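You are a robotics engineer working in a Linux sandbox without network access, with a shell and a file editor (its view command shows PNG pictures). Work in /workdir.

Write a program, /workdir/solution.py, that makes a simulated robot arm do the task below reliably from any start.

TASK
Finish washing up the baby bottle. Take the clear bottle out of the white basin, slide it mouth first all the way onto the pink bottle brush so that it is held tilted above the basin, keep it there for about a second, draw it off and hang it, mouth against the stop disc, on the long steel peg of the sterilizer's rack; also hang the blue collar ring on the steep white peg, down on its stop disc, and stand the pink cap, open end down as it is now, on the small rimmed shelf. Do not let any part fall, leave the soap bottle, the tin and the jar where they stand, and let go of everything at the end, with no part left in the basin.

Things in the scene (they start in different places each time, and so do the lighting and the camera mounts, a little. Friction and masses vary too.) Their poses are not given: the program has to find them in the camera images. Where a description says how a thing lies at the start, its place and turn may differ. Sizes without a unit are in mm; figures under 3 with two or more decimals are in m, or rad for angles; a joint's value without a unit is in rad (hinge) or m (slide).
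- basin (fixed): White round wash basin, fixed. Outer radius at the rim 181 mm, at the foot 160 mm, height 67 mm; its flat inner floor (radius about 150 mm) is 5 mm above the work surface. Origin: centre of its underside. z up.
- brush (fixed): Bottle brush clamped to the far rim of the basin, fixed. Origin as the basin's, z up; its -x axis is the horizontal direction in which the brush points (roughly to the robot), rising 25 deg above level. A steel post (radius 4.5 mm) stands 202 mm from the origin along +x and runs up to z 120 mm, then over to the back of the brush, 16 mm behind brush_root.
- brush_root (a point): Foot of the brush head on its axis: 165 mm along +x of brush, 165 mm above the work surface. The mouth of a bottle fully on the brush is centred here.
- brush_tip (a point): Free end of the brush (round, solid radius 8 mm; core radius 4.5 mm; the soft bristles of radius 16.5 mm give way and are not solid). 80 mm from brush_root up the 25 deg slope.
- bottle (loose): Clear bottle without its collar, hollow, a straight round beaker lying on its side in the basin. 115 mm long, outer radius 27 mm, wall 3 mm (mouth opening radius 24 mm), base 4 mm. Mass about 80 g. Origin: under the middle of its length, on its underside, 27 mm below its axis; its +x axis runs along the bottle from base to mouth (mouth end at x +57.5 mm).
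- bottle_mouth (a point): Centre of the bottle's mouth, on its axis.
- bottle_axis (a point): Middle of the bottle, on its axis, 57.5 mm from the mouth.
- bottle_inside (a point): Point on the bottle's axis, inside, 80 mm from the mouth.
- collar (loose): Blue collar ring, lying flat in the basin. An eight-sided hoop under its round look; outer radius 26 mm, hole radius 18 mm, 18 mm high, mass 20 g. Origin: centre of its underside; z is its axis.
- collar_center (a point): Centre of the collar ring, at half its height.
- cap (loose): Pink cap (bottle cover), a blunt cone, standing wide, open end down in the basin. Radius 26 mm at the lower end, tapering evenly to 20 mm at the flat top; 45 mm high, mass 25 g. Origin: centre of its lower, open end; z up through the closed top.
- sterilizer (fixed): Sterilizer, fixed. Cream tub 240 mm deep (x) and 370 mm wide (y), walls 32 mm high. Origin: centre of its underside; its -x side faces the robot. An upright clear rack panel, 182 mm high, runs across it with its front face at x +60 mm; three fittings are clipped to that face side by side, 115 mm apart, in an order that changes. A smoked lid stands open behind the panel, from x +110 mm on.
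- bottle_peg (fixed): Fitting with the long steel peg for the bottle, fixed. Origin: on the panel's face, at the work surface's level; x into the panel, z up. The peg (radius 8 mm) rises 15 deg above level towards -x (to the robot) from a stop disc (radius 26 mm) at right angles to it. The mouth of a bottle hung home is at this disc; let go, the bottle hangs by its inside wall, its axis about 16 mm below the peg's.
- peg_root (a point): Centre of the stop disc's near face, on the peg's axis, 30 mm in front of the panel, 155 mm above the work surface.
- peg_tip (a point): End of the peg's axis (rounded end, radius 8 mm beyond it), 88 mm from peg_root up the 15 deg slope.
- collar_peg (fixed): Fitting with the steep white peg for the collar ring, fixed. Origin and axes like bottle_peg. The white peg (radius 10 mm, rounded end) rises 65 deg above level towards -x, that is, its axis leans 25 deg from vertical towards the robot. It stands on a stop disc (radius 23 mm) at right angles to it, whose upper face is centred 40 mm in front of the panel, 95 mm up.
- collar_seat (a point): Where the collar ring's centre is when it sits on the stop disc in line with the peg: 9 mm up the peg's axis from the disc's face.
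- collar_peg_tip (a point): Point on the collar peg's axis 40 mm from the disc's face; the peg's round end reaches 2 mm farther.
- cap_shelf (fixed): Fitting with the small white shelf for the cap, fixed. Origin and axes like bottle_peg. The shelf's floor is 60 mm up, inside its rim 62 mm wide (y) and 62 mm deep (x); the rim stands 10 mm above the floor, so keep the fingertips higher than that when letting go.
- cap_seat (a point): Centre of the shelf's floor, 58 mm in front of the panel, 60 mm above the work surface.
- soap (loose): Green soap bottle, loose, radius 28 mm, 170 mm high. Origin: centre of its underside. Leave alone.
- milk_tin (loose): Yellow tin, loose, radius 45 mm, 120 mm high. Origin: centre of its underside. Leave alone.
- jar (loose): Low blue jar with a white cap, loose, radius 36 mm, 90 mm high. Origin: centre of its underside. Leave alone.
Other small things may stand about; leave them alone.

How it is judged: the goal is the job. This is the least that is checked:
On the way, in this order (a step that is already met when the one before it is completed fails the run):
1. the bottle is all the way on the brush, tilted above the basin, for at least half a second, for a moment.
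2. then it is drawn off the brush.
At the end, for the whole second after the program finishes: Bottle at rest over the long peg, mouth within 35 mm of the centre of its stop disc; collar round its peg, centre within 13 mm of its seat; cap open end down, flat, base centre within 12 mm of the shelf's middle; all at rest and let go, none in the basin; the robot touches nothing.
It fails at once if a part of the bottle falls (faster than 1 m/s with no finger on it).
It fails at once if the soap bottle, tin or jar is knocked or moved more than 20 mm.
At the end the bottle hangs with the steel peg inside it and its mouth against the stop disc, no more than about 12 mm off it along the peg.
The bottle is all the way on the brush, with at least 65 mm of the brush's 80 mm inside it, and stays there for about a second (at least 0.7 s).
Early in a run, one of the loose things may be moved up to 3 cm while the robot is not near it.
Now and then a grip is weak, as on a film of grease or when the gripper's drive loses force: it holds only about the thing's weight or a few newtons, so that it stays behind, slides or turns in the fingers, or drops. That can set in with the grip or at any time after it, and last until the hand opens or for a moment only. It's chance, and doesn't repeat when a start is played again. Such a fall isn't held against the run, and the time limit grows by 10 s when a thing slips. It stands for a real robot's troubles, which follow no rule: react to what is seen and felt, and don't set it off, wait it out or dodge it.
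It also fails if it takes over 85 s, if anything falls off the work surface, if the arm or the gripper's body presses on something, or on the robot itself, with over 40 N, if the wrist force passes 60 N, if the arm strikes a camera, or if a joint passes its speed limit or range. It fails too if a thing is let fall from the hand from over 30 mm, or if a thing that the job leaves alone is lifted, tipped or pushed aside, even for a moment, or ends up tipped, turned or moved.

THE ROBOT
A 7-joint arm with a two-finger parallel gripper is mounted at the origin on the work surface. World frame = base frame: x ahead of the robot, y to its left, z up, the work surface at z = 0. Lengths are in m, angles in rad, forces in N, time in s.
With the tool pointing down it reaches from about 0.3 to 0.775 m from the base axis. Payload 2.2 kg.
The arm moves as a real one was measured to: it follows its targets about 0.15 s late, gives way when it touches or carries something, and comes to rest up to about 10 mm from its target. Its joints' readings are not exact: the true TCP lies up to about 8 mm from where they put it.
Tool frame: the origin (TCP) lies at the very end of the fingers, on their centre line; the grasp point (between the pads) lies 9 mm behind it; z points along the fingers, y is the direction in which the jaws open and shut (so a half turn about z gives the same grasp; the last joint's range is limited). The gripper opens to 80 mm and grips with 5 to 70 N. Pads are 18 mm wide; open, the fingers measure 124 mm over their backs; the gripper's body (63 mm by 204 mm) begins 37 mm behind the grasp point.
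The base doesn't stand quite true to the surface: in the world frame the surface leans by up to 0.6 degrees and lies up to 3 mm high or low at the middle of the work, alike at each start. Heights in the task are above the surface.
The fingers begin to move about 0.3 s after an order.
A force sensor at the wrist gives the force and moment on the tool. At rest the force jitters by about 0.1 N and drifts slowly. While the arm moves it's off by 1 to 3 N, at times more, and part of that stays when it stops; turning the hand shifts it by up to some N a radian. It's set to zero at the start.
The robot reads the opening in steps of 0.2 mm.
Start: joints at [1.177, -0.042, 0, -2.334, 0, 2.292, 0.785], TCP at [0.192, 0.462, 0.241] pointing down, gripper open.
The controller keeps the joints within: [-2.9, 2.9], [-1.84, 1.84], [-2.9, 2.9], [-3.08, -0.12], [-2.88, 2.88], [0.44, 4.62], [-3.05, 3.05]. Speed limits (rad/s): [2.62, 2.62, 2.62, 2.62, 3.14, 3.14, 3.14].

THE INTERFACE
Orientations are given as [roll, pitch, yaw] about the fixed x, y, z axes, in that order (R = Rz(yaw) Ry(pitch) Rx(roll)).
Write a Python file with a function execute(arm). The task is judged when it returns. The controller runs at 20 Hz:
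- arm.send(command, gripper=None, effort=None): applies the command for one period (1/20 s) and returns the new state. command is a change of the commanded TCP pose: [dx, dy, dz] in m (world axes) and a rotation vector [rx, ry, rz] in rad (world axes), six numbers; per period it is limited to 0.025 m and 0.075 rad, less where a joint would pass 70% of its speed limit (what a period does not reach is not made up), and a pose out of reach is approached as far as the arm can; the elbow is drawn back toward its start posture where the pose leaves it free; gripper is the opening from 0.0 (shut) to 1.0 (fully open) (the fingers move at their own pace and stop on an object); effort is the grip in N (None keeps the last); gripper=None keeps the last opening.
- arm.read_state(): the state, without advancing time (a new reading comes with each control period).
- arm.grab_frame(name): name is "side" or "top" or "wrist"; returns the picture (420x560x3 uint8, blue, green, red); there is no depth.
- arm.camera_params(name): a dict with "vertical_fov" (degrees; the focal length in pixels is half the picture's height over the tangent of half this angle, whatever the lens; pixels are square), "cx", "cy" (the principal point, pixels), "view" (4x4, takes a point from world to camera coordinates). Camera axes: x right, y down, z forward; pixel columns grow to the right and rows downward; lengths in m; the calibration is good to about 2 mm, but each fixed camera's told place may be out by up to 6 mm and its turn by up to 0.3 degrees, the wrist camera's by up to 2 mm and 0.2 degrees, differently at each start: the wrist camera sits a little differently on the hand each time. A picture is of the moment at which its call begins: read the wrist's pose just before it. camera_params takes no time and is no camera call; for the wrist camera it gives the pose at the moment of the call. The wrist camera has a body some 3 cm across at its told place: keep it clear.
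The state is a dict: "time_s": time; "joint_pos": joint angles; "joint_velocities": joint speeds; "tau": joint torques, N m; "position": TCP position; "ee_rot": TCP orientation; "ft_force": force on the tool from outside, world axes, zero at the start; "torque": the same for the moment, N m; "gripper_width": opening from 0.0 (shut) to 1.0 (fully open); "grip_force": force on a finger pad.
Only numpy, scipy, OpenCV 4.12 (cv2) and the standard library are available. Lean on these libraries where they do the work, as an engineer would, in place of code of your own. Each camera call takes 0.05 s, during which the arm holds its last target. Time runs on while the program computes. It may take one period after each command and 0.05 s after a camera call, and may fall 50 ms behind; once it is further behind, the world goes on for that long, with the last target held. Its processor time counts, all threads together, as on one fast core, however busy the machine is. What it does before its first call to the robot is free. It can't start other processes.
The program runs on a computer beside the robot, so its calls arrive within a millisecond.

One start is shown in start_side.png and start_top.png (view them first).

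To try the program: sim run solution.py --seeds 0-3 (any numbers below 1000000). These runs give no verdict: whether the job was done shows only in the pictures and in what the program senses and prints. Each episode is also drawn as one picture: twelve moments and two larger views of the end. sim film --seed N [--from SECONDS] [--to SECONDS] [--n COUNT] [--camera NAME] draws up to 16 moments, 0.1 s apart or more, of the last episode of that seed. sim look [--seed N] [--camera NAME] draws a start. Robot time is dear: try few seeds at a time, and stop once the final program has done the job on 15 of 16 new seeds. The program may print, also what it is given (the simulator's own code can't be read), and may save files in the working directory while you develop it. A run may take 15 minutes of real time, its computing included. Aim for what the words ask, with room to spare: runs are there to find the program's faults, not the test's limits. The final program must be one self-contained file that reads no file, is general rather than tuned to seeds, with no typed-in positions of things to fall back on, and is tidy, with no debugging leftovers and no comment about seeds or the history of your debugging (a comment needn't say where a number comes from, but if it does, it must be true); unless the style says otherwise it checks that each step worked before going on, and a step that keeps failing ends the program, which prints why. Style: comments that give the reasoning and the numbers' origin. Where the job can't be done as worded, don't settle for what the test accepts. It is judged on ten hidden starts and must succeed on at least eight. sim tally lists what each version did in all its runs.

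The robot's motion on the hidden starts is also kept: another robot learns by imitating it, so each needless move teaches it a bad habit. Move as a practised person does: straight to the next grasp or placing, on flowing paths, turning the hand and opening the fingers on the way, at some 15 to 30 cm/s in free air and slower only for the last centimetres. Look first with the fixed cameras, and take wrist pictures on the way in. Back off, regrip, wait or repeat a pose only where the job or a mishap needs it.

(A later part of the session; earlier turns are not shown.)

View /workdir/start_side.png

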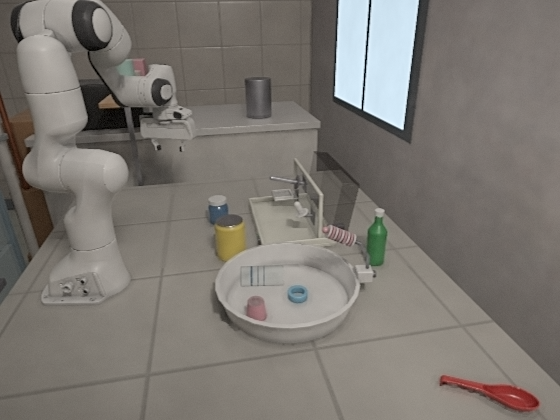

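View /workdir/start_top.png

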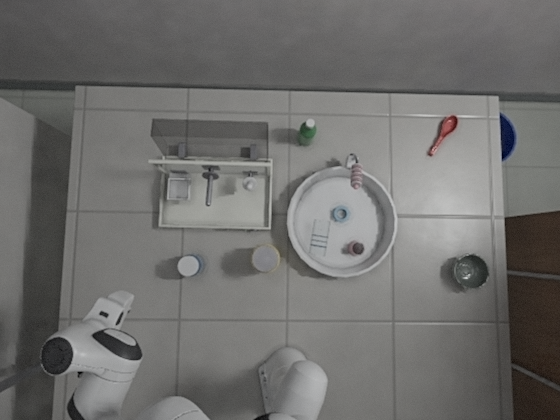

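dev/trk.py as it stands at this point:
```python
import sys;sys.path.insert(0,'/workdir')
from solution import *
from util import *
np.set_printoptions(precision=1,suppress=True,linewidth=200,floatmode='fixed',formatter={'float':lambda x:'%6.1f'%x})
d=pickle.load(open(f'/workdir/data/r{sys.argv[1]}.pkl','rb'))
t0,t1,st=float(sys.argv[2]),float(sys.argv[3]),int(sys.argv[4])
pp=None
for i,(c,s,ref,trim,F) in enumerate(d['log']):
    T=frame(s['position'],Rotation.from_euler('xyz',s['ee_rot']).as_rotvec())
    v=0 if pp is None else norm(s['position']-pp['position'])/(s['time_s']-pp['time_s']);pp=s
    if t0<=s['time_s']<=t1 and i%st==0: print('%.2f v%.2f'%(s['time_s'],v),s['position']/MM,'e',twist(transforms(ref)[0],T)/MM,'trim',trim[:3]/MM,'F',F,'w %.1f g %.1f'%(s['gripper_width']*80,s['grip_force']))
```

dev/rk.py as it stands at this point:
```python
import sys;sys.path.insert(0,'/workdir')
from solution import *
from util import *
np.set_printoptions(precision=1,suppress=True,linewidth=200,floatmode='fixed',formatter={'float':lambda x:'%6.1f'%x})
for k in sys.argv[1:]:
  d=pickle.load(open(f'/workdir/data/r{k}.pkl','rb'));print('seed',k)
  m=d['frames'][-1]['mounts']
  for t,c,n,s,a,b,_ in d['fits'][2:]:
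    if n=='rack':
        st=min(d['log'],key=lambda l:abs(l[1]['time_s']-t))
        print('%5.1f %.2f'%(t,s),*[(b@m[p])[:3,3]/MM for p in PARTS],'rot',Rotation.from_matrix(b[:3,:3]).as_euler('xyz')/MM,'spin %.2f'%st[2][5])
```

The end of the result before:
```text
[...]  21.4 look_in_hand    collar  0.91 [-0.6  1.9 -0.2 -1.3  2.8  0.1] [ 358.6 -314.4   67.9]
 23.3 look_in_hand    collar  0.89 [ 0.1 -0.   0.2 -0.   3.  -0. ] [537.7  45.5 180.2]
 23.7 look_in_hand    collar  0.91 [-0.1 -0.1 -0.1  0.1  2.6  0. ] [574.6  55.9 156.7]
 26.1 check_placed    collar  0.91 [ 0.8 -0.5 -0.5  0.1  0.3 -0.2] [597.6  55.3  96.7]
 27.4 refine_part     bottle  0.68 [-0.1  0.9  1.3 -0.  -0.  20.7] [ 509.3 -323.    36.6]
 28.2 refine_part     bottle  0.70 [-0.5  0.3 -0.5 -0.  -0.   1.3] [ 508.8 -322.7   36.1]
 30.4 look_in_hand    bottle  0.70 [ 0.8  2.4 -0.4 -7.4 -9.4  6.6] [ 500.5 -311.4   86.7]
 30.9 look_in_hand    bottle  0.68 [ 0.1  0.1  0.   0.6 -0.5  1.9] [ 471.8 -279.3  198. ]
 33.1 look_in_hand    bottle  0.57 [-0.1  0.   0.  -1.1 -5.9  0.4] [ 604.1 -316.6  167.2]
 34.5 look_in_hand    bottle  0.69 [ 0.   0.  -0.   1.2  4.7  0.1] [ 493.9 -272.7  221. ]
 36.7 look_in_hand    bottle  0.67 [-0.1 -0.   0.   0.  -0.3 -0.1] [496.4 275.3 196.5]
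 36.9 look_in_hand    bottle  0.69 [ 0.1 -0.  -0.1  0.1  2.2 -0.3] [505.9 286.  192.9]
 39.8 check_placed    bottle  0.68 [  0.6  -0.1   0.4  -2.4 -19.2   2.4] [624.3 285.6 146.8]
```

```bash
cd /workdir/dev; python3 trk.py 4 16.2 20.2 1 | cut -c1-36,118-; python3 trk.py 7 5.6 9 1| cut -c1-36,118-; python3 rk.py 4 5 7
```

View /workdir/pics/film_37_4.png

```text
16.22 v0.02 [ 473.4 -215.1   16.9] e4    0.2    0.0] w 74.1 g 0.0
16.27 v0.01 [ 473.4 -215.0   16.5] e2    0.2   -0.2] w 74.1 g 0.0
16.32 v0.01 [ 473.5 -214.8   16.1] e3   -0.1   -0.2] w 74.1 g 0.0
16.37 v0.01 [ 473.5 -214.8   15.9] e1   -0.2   -0.0] w 74.1 g 0.0
16.42 v0.00 [ 473.5 -214.8   15.7] e0   -0.0    0.0] w 74.1 g 0.0
16.47 v0.00 [ 473.5 -214.8   15.5] e2    0.1    0.3] w 74.1 g 0.0
16.52 v0.00 [ 473.5 -214.9   15.5] e1    0.0    0.5] w 71.9 g 0.0
16.62 v0.00 [ 473.5 -214.9   15.3] e0    0.1    0.2] w 63.3 g 0.0
16.67 v0.00 [ 473.6 -214.9   15.3] e3    0.1   -0.0] w 58.3 g 0.0
16.72 v0.00 [ 473.6 -214.9   15.3] e1    0.2    0.3] w 53.5 g 0.0
16.77 v0.00 [ 473.7 -214.9   15.2] e1    0.4    0.1] w 50.5 g 24.8
16.82 v0.00 [ 473.7 -214.9   15.2] e2    0.3    0.8] w 50.5 g 24.8
16.87 v0.00 [ 473.8 -214.9   15.2] e2    0.3    1.1] w 50.5 g 24.8
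16.92 v0.00 [ 473.9 -215.0   15.2] e2    0.3    0.9] w 50.5 g 24.8
16.97 v0.00 [ 474.1 -215.1   15.4] e1    0.1   -0.1] w 50.0 g 7.9
17.02 v0.02 [ 474.6 -215.2   16.3] e4    0.2   -0.6] w 50.0 g 1.4
17.07 v0.05 [ 475.5 -215.3   18.5] e3    0.2   -0.8] w 50.0 g 0.5
17.12 v0.07 [ 475.8 -215.2   21.7] e5    0.3   -0.4] w 50.0 g 0.4
17.17 v0.09 [ 475.8 -214.9   26.2] e4   -0.3   -0.9] w 50.0 g 0.4
17.22 v0.11 [ 475.6 -214.5   31.9] e0    0.3   -0.4] w 42.9 g 0.0
17.27 v0.14 [ 475.4 -214.1   38.7] e3   -0.1    0.0] w 32.9 g 0.0
17.32 v0.15 [ 475.2 -213.9   46.4] e1   -0.3   -0.3] w 23.0 g 0.0
17.37 v0.16 [ 474.8 -214.0   54.6] e3    0.8    0.4] w 13.0 g 0.0
17.42 v0.13 [ 474.3 -214.2   61.0] e1    0.1    1.9] w 4.8 g 0.0
17.47 v0.06 [ 473.4 -214.3   64.1] e4   -0.4    2.3] w 1.7 g 0.0
17.52 v0.02 [ 472.5 -214.7   64.5] e5   -0.2    1.5] w 0.6 g 0.0
17.57 v0.03 [ 471.2 -215.0   63.8] e2    0.4    1.1] w 0.4 g 0.0
17.62 v0.02 [ 470.3 -214.9   63.2] e0    0.2    0.1] w 0.4 g 0.0
17.67 v0.01 [ 470.1 -214.7   63.0] e1   -0.1    0.1] w 0.4 g 0.0
17.72 v0.01 [ 470.3 -214.1   62.9] e5    0.0   -0.0] w 0.4 g 0.0
17.77 v0.01 [ 470.6 -213.4   62.8] e3    0.3    0.1] w 0.4 g 0.0
17.82 v0.01 [ 470.8 -212.9   62.8] e7    0.0    0.3] w 0.4 g 0.0
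17.87 v0.01 [ 471.0 -212.7   63.0] e2    0.1    0.2] w 0.4 g 0.0
17.92 v0.02 [ 471.4 -212.9   63.8] e0    0.3   -0.1] w 0.4 g 0.0
17.97 v0.04 [ 472.1 -213.3   65.5] e2    0.3   -0.6] w 0.4 g 0.0
18.02 v0.06 [ 472.8 -213.9   68.3] e1    0.2   -0.3] w 2.6 g 0.0
18.07 v0.08 [ 473.3 -214.3   72.2] e3    0.2   -0.5] w 6.5 g 0.0
18.12 v0.10 [ 473.8 -214.6   77.1] e2    0.1   -0.3] w 11.3 g 0.0
18.17 v0.12 [ 474.1 -214.9   82.9] e3    0.1   -0.1] w 16.0 g 0.0
18.22 v0.13 [ 474.5 -215.1   89.4] e5   -0.2   -0.3] w 21.0 g 0.0
18.27 v0.14 [ 474.7 -215.4   96.4] e1   -0.3   -0.8] w 26.0 g 0.0
18.32 v0.15 [ 474.8 -215.8  103.7] e2   -0.2   -0.7] w 31.0 g 0.0
18.37 v0.15 [ 474.7 -216.5  111.2] e3   -0.3   -0.6] w 36.0 g 0.0
18.42 v0.15 [ 474.3 -217.5  118.5] e1   -0.0   -0.4] w 40.9 g 0.0
18.47 v0.14 [ 473.7 -218.6  125.5] e3   -0.4    0.7] w 45.9 g 0.0
18.52 v0.13 [ 473.0 -219.8  131.8] e5    0.4    0.8] w 50.7 g 0.0
18.57 v0.11 [ 472.4 -221.0  137.0] e2   -0.2    0.8] w 55.7 g 0.0
18.62 v0.08 [ 472.0 -221.9  141.2] e8    0.0    0.5] w 60.7 g 0.0
18.67 v0.06 [ 471.7 -222.5  144.1] e2    0.1    0.6] w 65.6 g 0.0
18.72 v0.04 [ 471.6 -222.8  146.1] e5    0.3    0.7] w 70.4 g 0.0
18.77 v0.03 [ 471.5 -222.8  147.4] e1   -0.1    0.2] w 72.8 g 0.0
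18.82 v0.02 [ 471.4 -222.7  148.1] e0    0.0    0.5] w 73.7 g 0.0
18.87 v0.01 [ 471.3 -222.6  148.6] e1    0.2    0.0] w 73.9 g 0.0
18.92 v0.01 [ 471.2 -222.4  149.0] e0   -0.1    0.2] w 73.9 g 0.0
19.07 v0.01 [ 470.8 -222.1  149.5] e1   -0.1    0.0] w 74.1 g 0.0
19.12 v0.00 [ 470.7 -222.0  149.6] e1    0.0    0.1] w 74.1 g 0.0
19.17 v0.00 [ 470.6 -221.8  149.5] e3   -0.2   -0.0] w 74.1 g 0.0
19.22 v0.00 [ 470.5 -221.7  149.3] e1   -0.1    0.0] w 74.1 g 0.0
19.27 v0.01 [ 470.4 -221.4  148.8] e1   -0.4    0.1] w 74.1 g 0.0
19.32 v0.04 [ 470.1 -220.7  147.1] e2   -0.7    0.6] w 74.1 g 0.0
19.37 v0.07 [ 470.0 -219.6  144.0] e3   -0.6    1.1] w 74.1 g 0.0
19.42 v0.09 [ 470.9 -218.6  139.9] e7   -0.2    0.9] w 74.1 g 0.0
19.52 v0.11 [ 473.8 -216.9  129.3] e8   -0.1    0.1] w 74.1 g 0.0
19.57 v0.11 [ 475.0 -216.4  123.8] e5    0.6   -0.2] w 74.1 g 0.0
19.62 v0.11 [ 475.8 -216.3  118.3] e1    0.4   -0.2] w 74.1 g 0.0
19.67 v0.12 [ 476.1 -216.3  112.1] e8    0.3    0.6] w 74.1 g 0.0
19.72 v0.14 [ 476.0 -216.3  105.1] e5    0.1    1.1] w 74.1 g 0.0
19.77 v0.15 [ 475.7 -216.1   97.6] e7   -0.2   -0.1] w 74.1 g 0.0
19.82 v0.15 [ 475.5 -215.9   90.1] e5    0.3   -0.2] w 74.1 g 0.0
19.87 v0.15 [ 475.2 -215.8   82.9] e2    0.7   -0.0] w 74.1 g 0.0
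19.92 v0.14 [ 475.1 -215.8   76.1] e2   -0.3   -0.2] w 74.1 g 0.0
20.02 v0.12 [ 475.2 -215.8   64.4] e2   -0.3    0.0] w 74.1 g 0.0
20.07 v0.09 [ 475.5 -215.9   60.1] e3   -0.1   -1.0] w 74.1 g 0.0
20.12 v0.07 [ 475.8 -215.8   56.6] e2   -0.0   -0.1] w 74.1 g 0.0
20.17 v0.07 [ 475.9 -215.6   53.1] e1    0.3    0.1] w 74.1 g 0.0
5.62 v0.01 [ 372.0 -200.7   35.1] e     0.3   -0.1] w 74.1 g 0.0
5.67 v0.01 [ 371.8 -200.9   34.9] e    -0.0    0.0] w 74.1 g 0.0
5.72 v0.01 [ 371.7 -201.1   34.8] e    -0.2    0.0] w 74.1 g 0.0
5.78 v0.00 [ 371.6 -201.2   34.7] e     0.0    0.2] w 71.9 g 0.0
5.88 v0.00 [ 371.7 -201.1   34.5] e     0.2    0.4] w 63.3 g 0.0
5.92 v0.00 [ 371.7 -201.0   34.4] e     0.3    0.3] w 58.3 g 0.0
5.97 v0.00 [ 371.8 -201.0   34.3] e     0.2    0.1] w 53.5 g 0.0
6.03 v0.00 [ 371.8 -201.1   34.2] e     0.0    0.1] w 48.5 g 0.0
6.08 v0.00 [ 371.9 -201.1   34.1] e     0.2    0.2] w 43.5 g 9.3
6.12 v0.00 [ 371.9 -201.1   34.1] e     0.2    0.6] w 43.1 g 20.1
6.17 v0.00 [ 371.9 -201.1   34.1] e     0.6    4.6] w 43.1 g 20.0
6.22 v0.00 [ 371.9 -201.1   34.1] e     0.7    3.5] w 43.1 g 19.9
6.28 v0.01 [ 372.1 -201.3   34.3] e     0.4    1.3] w 43.1 g 11.3
6.33 v0.02 [ 372.5 -201.8   35.2] e    -0.1    1.9] w 43.3 g 2.0
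6.38 v0.04 [ 373.0 -202.3   36.9] e     0.0   -0.2] w 43.1 g 0.6
6.42 v0.05 [ 373.4 -202.5   39.2] e    -0.2   -0.7] w 42.5 g 0.5
6.47 v0.07 [ 373.3 -201.9   42.5] e    -0.2   -0.5] w 41.6 g 0.5
6.53 v0.09 [ 373.1 -201.2   46.9] e     0.3   -0.4] w 40.5 g 0.5
6.58 v0.11 [ 372.9 -200.7   52.4] e     0.2   -1.0] w 39.2 g 0.5
6.62 v0.13 [ 372.8 -200.5   59.0] e    -0.1   -0.7] w 31.0 g 0.0
6.67 v0.15 [ 372.7 -200.6   66.4] e    -0.8   -0.2] w 21.0 g 0.0
6.72 v0.16 [ 372.6 -200.7   74.4] e    -0.3   -0.7] w 11.0 g 0.0
6.78 v0.12 [ 372.5 -201.0   80.5] e    -0.5    0.6] w 3.9 g 0.0
6.83 v0.06 [ 371.8 -201.2   83.4] e    -0.9    1.9] w 1.3 g 0.0
6.88 v0.02 [ 370.9 -201.2   83.8] e    -0.4    1.4] w 0.4 g 0.0
6.92 v0.03 [ 369.9 -200.7   83.1] e    -0.6    0.5] w 0.4 g 0.0
6.97 v0.02 [ 369.3 -200.0   82.6] e    -0.5   -0.3] w 0.4 g 0.0
7.03 v0.01 [ 369.3 -199.5   82.5] e    -0.1    0.3] w 0.4 g 0.0
7.08 v0.01 [ 369.4 -199.2   82.4] e    -0.2    0.1] w 0.4 g 0.0
7.12 v0.00 [ 369.5 -199.1   82.4] e     0.0   -0.2] w 0.4 g 0.0
7.17 v0.00 [ 369.5 -199.0   82.4] e    -0.1   -0.1] w 0.4 g 0.0
7.22 v0.01 [ 369.5 -199.2   82.6] e     0.0   -0.0] w 0.4 g 0.0
7.28 v0.02 [ 369.7 -199.6   83.4] e     0.1   -0.2] w 0.4 g 0.0
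7.33 v0.04 [ 370.2 -200.2   85.0] e     0.2   -0.3] w 0.4 g 0.0
7.38 v0.06 [ 370.7 -200.6   87.8] e     0.4   -0.8] w 2.6 g 0.0
7.42 v0.08 [ 371.2 -200.8   91.6] e     0.1   -0.4] w 6.5 g 0.0
7.47 v0.10 [ 371.6 -200.8   96.6] e    -0.3   -0.8] w 11.3 g 0.0
7.53 v0.11 [ 372.0 -200.9  102.3] e     0.2   -0.8] w 16.0 g 0.0
7.58 v0.12 [ 372.3 -201.2  108.5] e    -0.3   -0.2] w 21.0 g 0.0
7.62 v0.13 [ 372.7 -201.6  114.9] e     0.2   -0.0] w 26.0 g 0.0
7.67 v0.13 [ 373.1 -202.3  121.2] e     0.6   -0.4] w 31.0 g 0.0
7.72 v0.12 [ 373.5 -203.2  127.0] e     0.4   -0.2] w 36.0 g 0.0
7.78 v0.10 [ 373.3 -204.0  132.1] e    -1.0   -0.2] w 40.9 g 0.0
7.83 v0.09 [ 373.2 -205.3  136.3] e     0.0    0.3] w 45.9 g 0.0
7.88 v0.07 [ 373.5 -206.8  139.6] e    -0.4   -0.2] w 50.7 g 0.0
7.92 v0.06 [ 373.8 -208.2  141.9] e    -0.1    1.2] w 55.7 g 0.0
7.97 v0.04 [ 374.3 -209.4  143.6] e    -0.0    0.2] w 60.7 g 0.0
8.03 v0.03 [ 374.9 -210.3  144.8] e    -0.0    1.3] w 65.6 g 0.0
8.07 v0.02 [ 375.5 -210.9  145.7] e    -0.3    0.7] w 70.4 g 0.0
8.12 v0.02 [ 376.0 -211.3  146.4] e     0.8    0.3] w 72.8 g 0.0
8.18 v0.01 [ 376.2 -211.5  146.9] e     0.7   -0.1] w 73.7 g 0.0
8.22 v0.01 [ 376.2 -211.9  147.5] e     0.4   -0.6] w 73.9 g 0.0
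8.28 v0.01 [ 376.1 -212.2  148.0] e     0.3   -0.3] w 73.9 g 0.0
8.32 v0.01 [ 375.9 -212.4  148.6] e    -0.2   -0.4] w 73.9 g 0.0
8.38 v0.01 [ 375.8 -212.6  149.1] e    -0.1   -0.2] w 74.1 g 0.0
8.43 v0.01 [ 375.7 -212.8  149.5] e    -0.0   -0.5] w 74.1 g 0.0
8.47 v0.01 [ 375.5 -213.1  149.8] e     0.3    0.0] w 74.1 g 0.0
8.70 v0.01 [ 374.8 -214.0  149.9] e    -0.2   -0.0] w 74.1 g 0.0
8.75 v0.00 [ 374.8 -214.0  149.9] e    -0.2   -0.1] w 74.1 g 0.0
8.80 v0.00 [ 374.8 -214.0  149.9] e    -0.2   -0.1] w 74.1 g 0.0
8.85 v0.01 [ 374.6 -213.6  149.8] e    -0.1   -0.2] w 74.1 g 0.0
8.90 v0.02 [ 374.0 -212.6  149.8] e     0.2   -0.1] w 74.1 g 0.0
8.95 v0.03 [ 373.6 -211.4  150.4] e     0.0   -0.4] w 74.1 g 0.0
9.00 v0.04 [ 373.3 -210.0  151.7] e     0.2   -0.0] w 74.1 g 0.0
seed 4
  9.4 0.65 [ 450.9  459.1   60.9] [ 514.4  237.3   95.8] [ 501.3  351.9  155.8] rot [   0.3   -0.3  201.0] spin 3.13
  9.4 0.88 [ 459.9  459.7   65.5] [ 521.3  237.3  100.4] [ 509.2  352.0  160.5] rot [   0.4   -0.7  191.4] spin 3.13
  9.4 0.76 [ 461.3  460.7   61.7] [ 523.4  238.5   96.6] [ 511.0  353.2  156.7] rot [   0.4   -0.2  194.4] spin 3.13
  9.4 0.75 [ 455.3  458.8   66.4] [ 517.7  236.6  101.4] [ 505.1  351.4  161.4] rot [   0.1    0.1  195.6] spin 3.13
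  9.4 0.68 [ 469.6  461.9   64.8] [ 533.2  240.1   99.7] [ 520.1  354.8  159.8] rot [   0.6    0.1  201.2] spin 3.13
 10.0 0.92 [ 458.6  459.5   65.3] [ 522.1  237.7  100.2] [ 508.9  352.4  160.3] rot [   0.6   -0.9  200.6] spin 3.13
 11.9 0.82 [ 459.4  459.5   66.0] [ 522.1  237.5  100.8] [ 509.3  352.1  160.9] rot [   1.1   -1.3  197.5] spin 3.09
 11.9 0.82 [ 459.4  459.5   66.0] [ 522.1  237.5  100.8] [ 509.3  352.1  160.9] rot [   1.1   -1.3  197.5] spin 3.09
 11.9 0.82 [ 459.3  459.5   66.1] [ 522.1  237.5  100.9] [ 509.3  352.1  161.0] rot [   1.0   -1.3  197.6] spin 3.09
 11.9 0.82 [ 459.4  459.5   65.9] [ 522.2  237.5  100.7] [ 509.3  352.1  160.8] rot [   1.3   -1.3  197.6] spin 3.09
 11.9 0.62 [ 468.2  461.3   66.1] [ 531.0  239.3  100.9] [ 518.2  353.9  161.0] rot [   1.0   -1.0  198.0] spin 3.09
 24.1 0.73 [ 457.9  460.0   66.5] [ 520.9  238.0  101.3] [ 507.9  352.7  161.4] rot [   1.1   -1.7  199.0] spin 0.24
 24.1 0.73 [ 457.9  460.0   66.5] [ 520.9  238.0  101.3] [ 507.9  352.7  161.4] rot [   1.1   -1.7  199.0] spin 0.24
 24.1 0.73 [ 457.9  460.0   66.4] [ 520.9  238.1  101.2] [ 507.9  352.7  161.3] rot [   1.0   -1.6  199.0] spin 0.24
 24.1 0.74 [ 457.9  460.0   66.6] [ 520.9  238.0  101.4] [ 507.9  352.6  161.6] rot [   1.1   -1.7  199.0] spin 0.24
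 24.1 0.68 [ 456.0  460.0   57.8] [ 519.7  238.3   92.5] [ 506.4  352.9  152.7] rot [   1.1   -1.1  201.7] spin 0.24
 24.3 0.93 [ 457.1  460.2   66.8] [ 520.7  238.4  101.5] [ 507.4  353.0  161.7] rot [   1.3   -1.9  201.7] spin 0.23
 26.7 0.88 [ 458.4  460.0   66.3] [ 520.8  237.8  100.9] [ 508.1  352.4  161.2] rot [   1.7   -2.0  196.3] spin 0.19
 26.7 0.88 [ 458.4  460.0   66.3] [ 520.8  237.8  100.9] [ 508.1  352.4  161.2] rot [   1.7   -2.0  196.3] spin 0.19
 26.7 0.88 [ 458.4  459.9   66.0] [ 520.9  237.8  100.7] [ 508.1  352.4  160.9] rot [   1.5   -2.0  196.4] spin 0.19
 26.7 0.80 [ 456.9  459.9   67.6] [ 519.3  237.7  102.2] [ 506.6  352.4  162.5] rot [   1.7   -2.0  196.1] spin 0.19
 26.7 0.81 [ 451.7  458.9   67.2] [ 514.2  236.8  102.0] [ 501.4  351.5  162.1] rot [   1.3   -2.0  196.5] spin 0.19
 39.5 0.77 [ 460.3  458.9   63.4] [ 521.3  236.3   98.0] [ 509.3  351.0  158.2] rot [   2.0   -2.7  189.8] spin 0.19
 39.5 0.74 [ 463.5  459.5   63.5] [ 525.1  237.2   98.3] [ 512.9  351.9  158.4] rot [   1.3   -1.3  192.0] spin 0.19
 39.5 0.77 [ 460.3  458.9   63.4] [ 521.4  236.3   98.0] [ 509.3  351.0  158.3] rot [   2.0   -2.8  190.2] spin 0.19
 39.5 0.77 [ 460.3  458.9   63.3] [ 521.3  236.3   97.9] [ 509.3  351.0  158.2] rot [   2.1   -2.8  190.1] spin 0.19
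 39.5 0.64 [ 457.9  461.9   57.4] [ 519.3  239.5   92.0] [ 507.1  354.1  152.3] rot [   1.8   -3.3  191.6] spin 0.19
seed 5
  9.2 0.51 [ 519.8  317.4   60.1] [ 516.3  433.8   95.1] [ 568.4  209.6  155.1] rot [  -0.1    0.1  184.8] spin 3.10
  9.2 0.93 [ 523.4  317.6   65.1] [ 520.3  434.0  100.2] [ 571.6  209.5  160.1] rot [   0.6   -1.1  181.2] spin 3.10
  9.2 0.87 [ 524.0  317.9   63.5] [ 520.6  434.3   98.6] [ 572.5  210.0  158.5] rot [   0.2   -0.7  184.4] spin 3.10
  9.2 0.73 [ 522.0  317.0   68.6] [ 518.8  433.4  103.6] [ 570.5  209.0  163.6] rot [   0.1    0.3  182.8] spin 3.10
  9.2 0.62 [ 526.5  318.9   56.0] [ 523.7  435.2   91.1] [ 574.6  210.7  151.0] rot [   0.3   -0.1  179.3] spin 3.10
  9.7 0.84 [ 522.3  317.8   64.3] [ 518.6  434.1   99.5] [ 571.0  209.9  159.3] rot [   0.9   -1.0  186.3] spin 3.11
 11.7 0.76 [ 522.8  318.0   65.0] [ 519.3  434.2  100.2] [ 571.4  209.9  159.8] rot [   1.8   -1.2  185.0] spin 3.09
 11.7 0.76 [ 522.8  318.0   65.0] [ 519.3  434.2  100.2] [ 571.4  209.9  159.8] rot [   1.8   -1.2  185.1] spin 3.09
 11.7 0.77 [ 522.8  317.9   65.1] [ 519.3  434.2  100.3] [ 571.4  209.8  159.9] rot [   1.9   -1.1  184.9] spin 3.09
 11.7 0.63 [ 525.7  319.4   59.5] [ 521.9  435.7   94.6] [ 574.5  211.5  154.4] rot [   1.1   -1.1  187.4] spin 3.09
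 11.7 0.63 [ 527.9  320.2   55.2] [ 524.3  436.5   90.3] [ 576.6  212.3  150.1] rot [   0.7   -1.0  185.9] spin 3.09
 18.9 0.71 [ 523.3  317.9   66.3] [ 519.9  434.2  101.6] [ 571.8  209.8  161.1] rot [   2.2   -1.6  184.3] spin 3.32
 18.9 0.71 [ 523.3  317.9   66.3] [ 519.9  434.2  101.6] [ 571.8  209.8  161.1] rot [   2.2   -1.6  184.3] spin 3.32
 18.9 0.68 [ 528.2  321.3   60.0] [ 525.2  437.5   95.3] [ 576.4  213.0  154.8] rot [   2.3   -1.3  181.1] spin 3.32
 18.9 0.70 [ 523.2  317.9   66.5] [ 519.8  434.2  101.8] [ 571.6  209.7  161.3] rot [   2.2   -1.5  183.8] spin 3.32
 18.9 0.53 [ 517.8  317.2   65.8] [ 514.2  433.4  101.1] [ 566.6  209.1  160.5] rot [   2.3   -1.2  186.1] spin 3.32
 19.1 0.70 [ 522.6  318.1   66.3] [ 519.2  434.4  101.6] [ 571.1  209.9  161.1] rot [   2.3   -2.1  184.4] spin 3.33
 21.6 0.69 [ 523.1  317.9   66.7] [ 520.1  434.1  102.0] [ 571.0  209.5  161.5] rot [   2.5   -2.4  180.2] spin 3.19
 21.6 0.69 [ 523.1  317.9   66.7] [ 520.1  434.1  102.0] [ 571.0  209.5  161.5] rot [   2.5   -2.4  180.2] spin 3.19
 21.6 0.62 [ 522.4  321.6   66.5] [ 519.9  437.9  101.8] [ 570.0  213.1  161.3] rot [   2.5   -2.3  176.7] spin 3.19
 21.6 0.58 [ 530.5  322.0   60.3] [ 526.3  438.2   95.7] [ 579.6  214.1  155.1] rot [   2.5   -2.0  190.3] spin 3.19
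 21.6 0.71 [ 522.8  318.0   67.2] [ 519.9  434.3  102.5] [ 570.7  209.6  162.0] rot [   2.6   -1.9  179.4] spin 3.19
 36.3 0.48 [ 521.0  318.4   67.7] [ 516.7  434.6  103.0] [ 570.4  210.6  162.4] rot [   2.6   -1.4  192.2] spin 0.18
 36.3 0.82 [ 528.1  315.7   64.2] [ 525.9  432.0   99.6] [ 575.2  207.0  159.0] rot [   2.5   -3.4  173.5] spin 0.18
 36.3 0.81 [ 528.1  315.7   64.4] [ 525.8  431.9   99.7] [ 575.3  207.0  159.2] rot [   2.2   -3.3  174.0] spin 0.18
 36.3 0.75 [ 528.1  315.2   60.9] [ 526.0  431.5   96.2] [ 575.3  206.5  155.7] rot [   2.3   -2.9  172.9] spin 0.18
 36.3 0.72 [ 534.8  317.1   63.7] [ 531.3  433.4   99.0] [ 583.3  209.0  158.5] rot [   2.2   -1.6  184.9] spin 0.18
seed 7
 14.2 0.64 [ 591.0  172.4   60.4] [ 604.7   56.8   95.4] [ 623.3  286.3  155.4] rot [  -0.0   -0.0  -37.4] spin 0.19
 14.2 0.91 [ 593.0  171.2   65.8] [ 606.5   55.6  100.8] [ 625.4  285.0  160.8] rot [  -0.3   -0.5  -38.9] spin 0.19
 14.2 0.89 [ 592.9  171.2   65.7] [ 606.5   55.6  100.8] [ 625.3  285.1  160.7] rot [  -0.4   -0.5  -38.8] spin 0.19
 14.2 0.73 [ 592.4  163.9   62.1] [ 606.9   48.4   97.0] [ 623.9  278.0  157.1] rot [   0.2    0.3  -30.0] spin 0.19
 14.2 0.91 [ 593.0  171.2   65.9] [ 606.4   55.6  100.9] [ 625.4  285.0  160.9] rot [  -0.3   -0.5  -39.0] spin 0.19
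 14.7 0.88 [ 591.9  172.1   69.4] [ 605.7   56.5  104.5] [ 624.0  286.0  164.4] rot [  -0.3   -0.6  -36.4] spin 0.17
 16.8 0.91 [ 592.8  171.9   66.6] [ 606.4   56.3  101.7] [ 625.0  285.8  161.6] rot [  -0.3   -1.0  -37.9] spin 0.19
 16.8 0.91 [ 592.8  171.9   66.5] [ 606.3   56.3  101.5] [ 625.1  285.8  161.5] rot [  -0.3   -1.1  -38.3] spin 0.19
 16.8 0.91 [ 592.8  171.9   66.6] [ 606.4   56.3  101.7] [ 625.0  285.8  161.6] rot [  -0.3   -1.0  -37.9] spin 0.19
 16.8 0.88 [ 592.4  171.7   64.6] [ 606.2   56.2   99.7] [ 624.7  285.7  159.6] rot [  -0.4   -0.3  -37.0] spin 0.19
 16.8 0.61 [ 591.2  165.2   59.7] [ 605.5   49.7   94.7] [ 622.8  279.3  154.7] rot [  -0.3   -0.4  -31.5] spin 0.19
 23.4 0.82 [ 592.7  171.8   66.1] [ 606.2   56.2  101.2] [ 625.1  285.6  161.1] rot [  -0.5   -1.5  -39.3] spin -0.04
 23.4 0.82 [ 592.7  171.8   66.1] [ 606.2   56.2  101.2] [ 625.1  285.6  161.1] rot [  -0.5   -1.5  -39.3] spin -0.04
 23.4 0.83 [ 592.8  171.8   65.9] [ 606.1   56.2  100.9] [ 625.2  285.7  160.9] rot [  -0.4   -1.5  -40.0] spin -0.04
 23.4 0.82 [ 592.7  171.8   66.2] [ 606.2   56.2  101.2] [ 625.1  285.6  161.2] rot [  -0.5   -1.5  -39.2] spin -0.04
 23.4 0.62 [ 592.3  174.3   58.9] [ 606.1   58.8   93.9] [ 624.4  288.3  153.9] rot [  -0.2   -1.0  -36.5] spin -0.04
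 23.7 0.90 [ 592.1  171.8   66.1] [ 605.8   56.3  101.1] [ 624.2  285.7  161.1] rot [  -0.3   -1.6  -36.9] spin -0.04
 26.1 0.86 [ 592.4  171.0   66.3] [ 605.9   55.4  101.4] [ 624.6  284.9  161.3] rot [  -0.5   -1.9  -38.5] spin -0.09
 26.1 0.86 [ 592.4  171.0   66.3] [ 605.9   55.4  101.4] [ 624.6  284.9  161.3] rot [  -0.5   -1.9  -38.5] spin -0.09
 26.1 0.86 [ 592.4  171.0   66.2] [ 605.9   55.4  101.3] [ 624.6  284.9  161.2] rot [  -0.5   -1.8  -38.3] spin -0.09
 26.1 0.72 [ 592.6  168.9   57.9] [ 606.3   53.4   93.0] [ 624.7  282.9  152.9] rot [  -0.8   -1.7  -36.8] spin -0.09
 26.1 0.75 [ 592.6  172.9   61.0] [ 606.4   57.3   96.1] [ 624.5  286.9  156.0] rot [  -0.5   -1.7  -35.7] spin -0.09
 39.8 0.61 [ 591.4  169.9   65.6] [ 604.5   54.2  100.6] [ 623.8  283.6  160.7] rot [   0.1   -2.3  -41.2] spin -0.05
 39.8 0.76 [ 594.9  169.7   65.0] [ 608.3   54.1  100.1] [ 627.1  283.5  160.1] rot [   0.3   -2.7  -38.8] spin -0.05
 39.8 0.79 [ 598.7  169.7   65.9] [ 611.7   54.0  101.1] [ 631.6  283.4  160.8] rot [  -1.2   -1.5  -43.6] spin -0.05
 39.8 0.77 [ 592.3  171.8   56.0] [ 605.6   56.2   91.2] [ 624.8  285.6  151.0] rot [  -1.0   -1.6  -40.6] spin -0.05
 39.8 0.75 [ 595.3  169.2   62.6] [ 609.7   53.7   97.7] [ 626.5  283.4  157.5] rot [  -0.9   -2.9  -30.3] spin -0.05
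```

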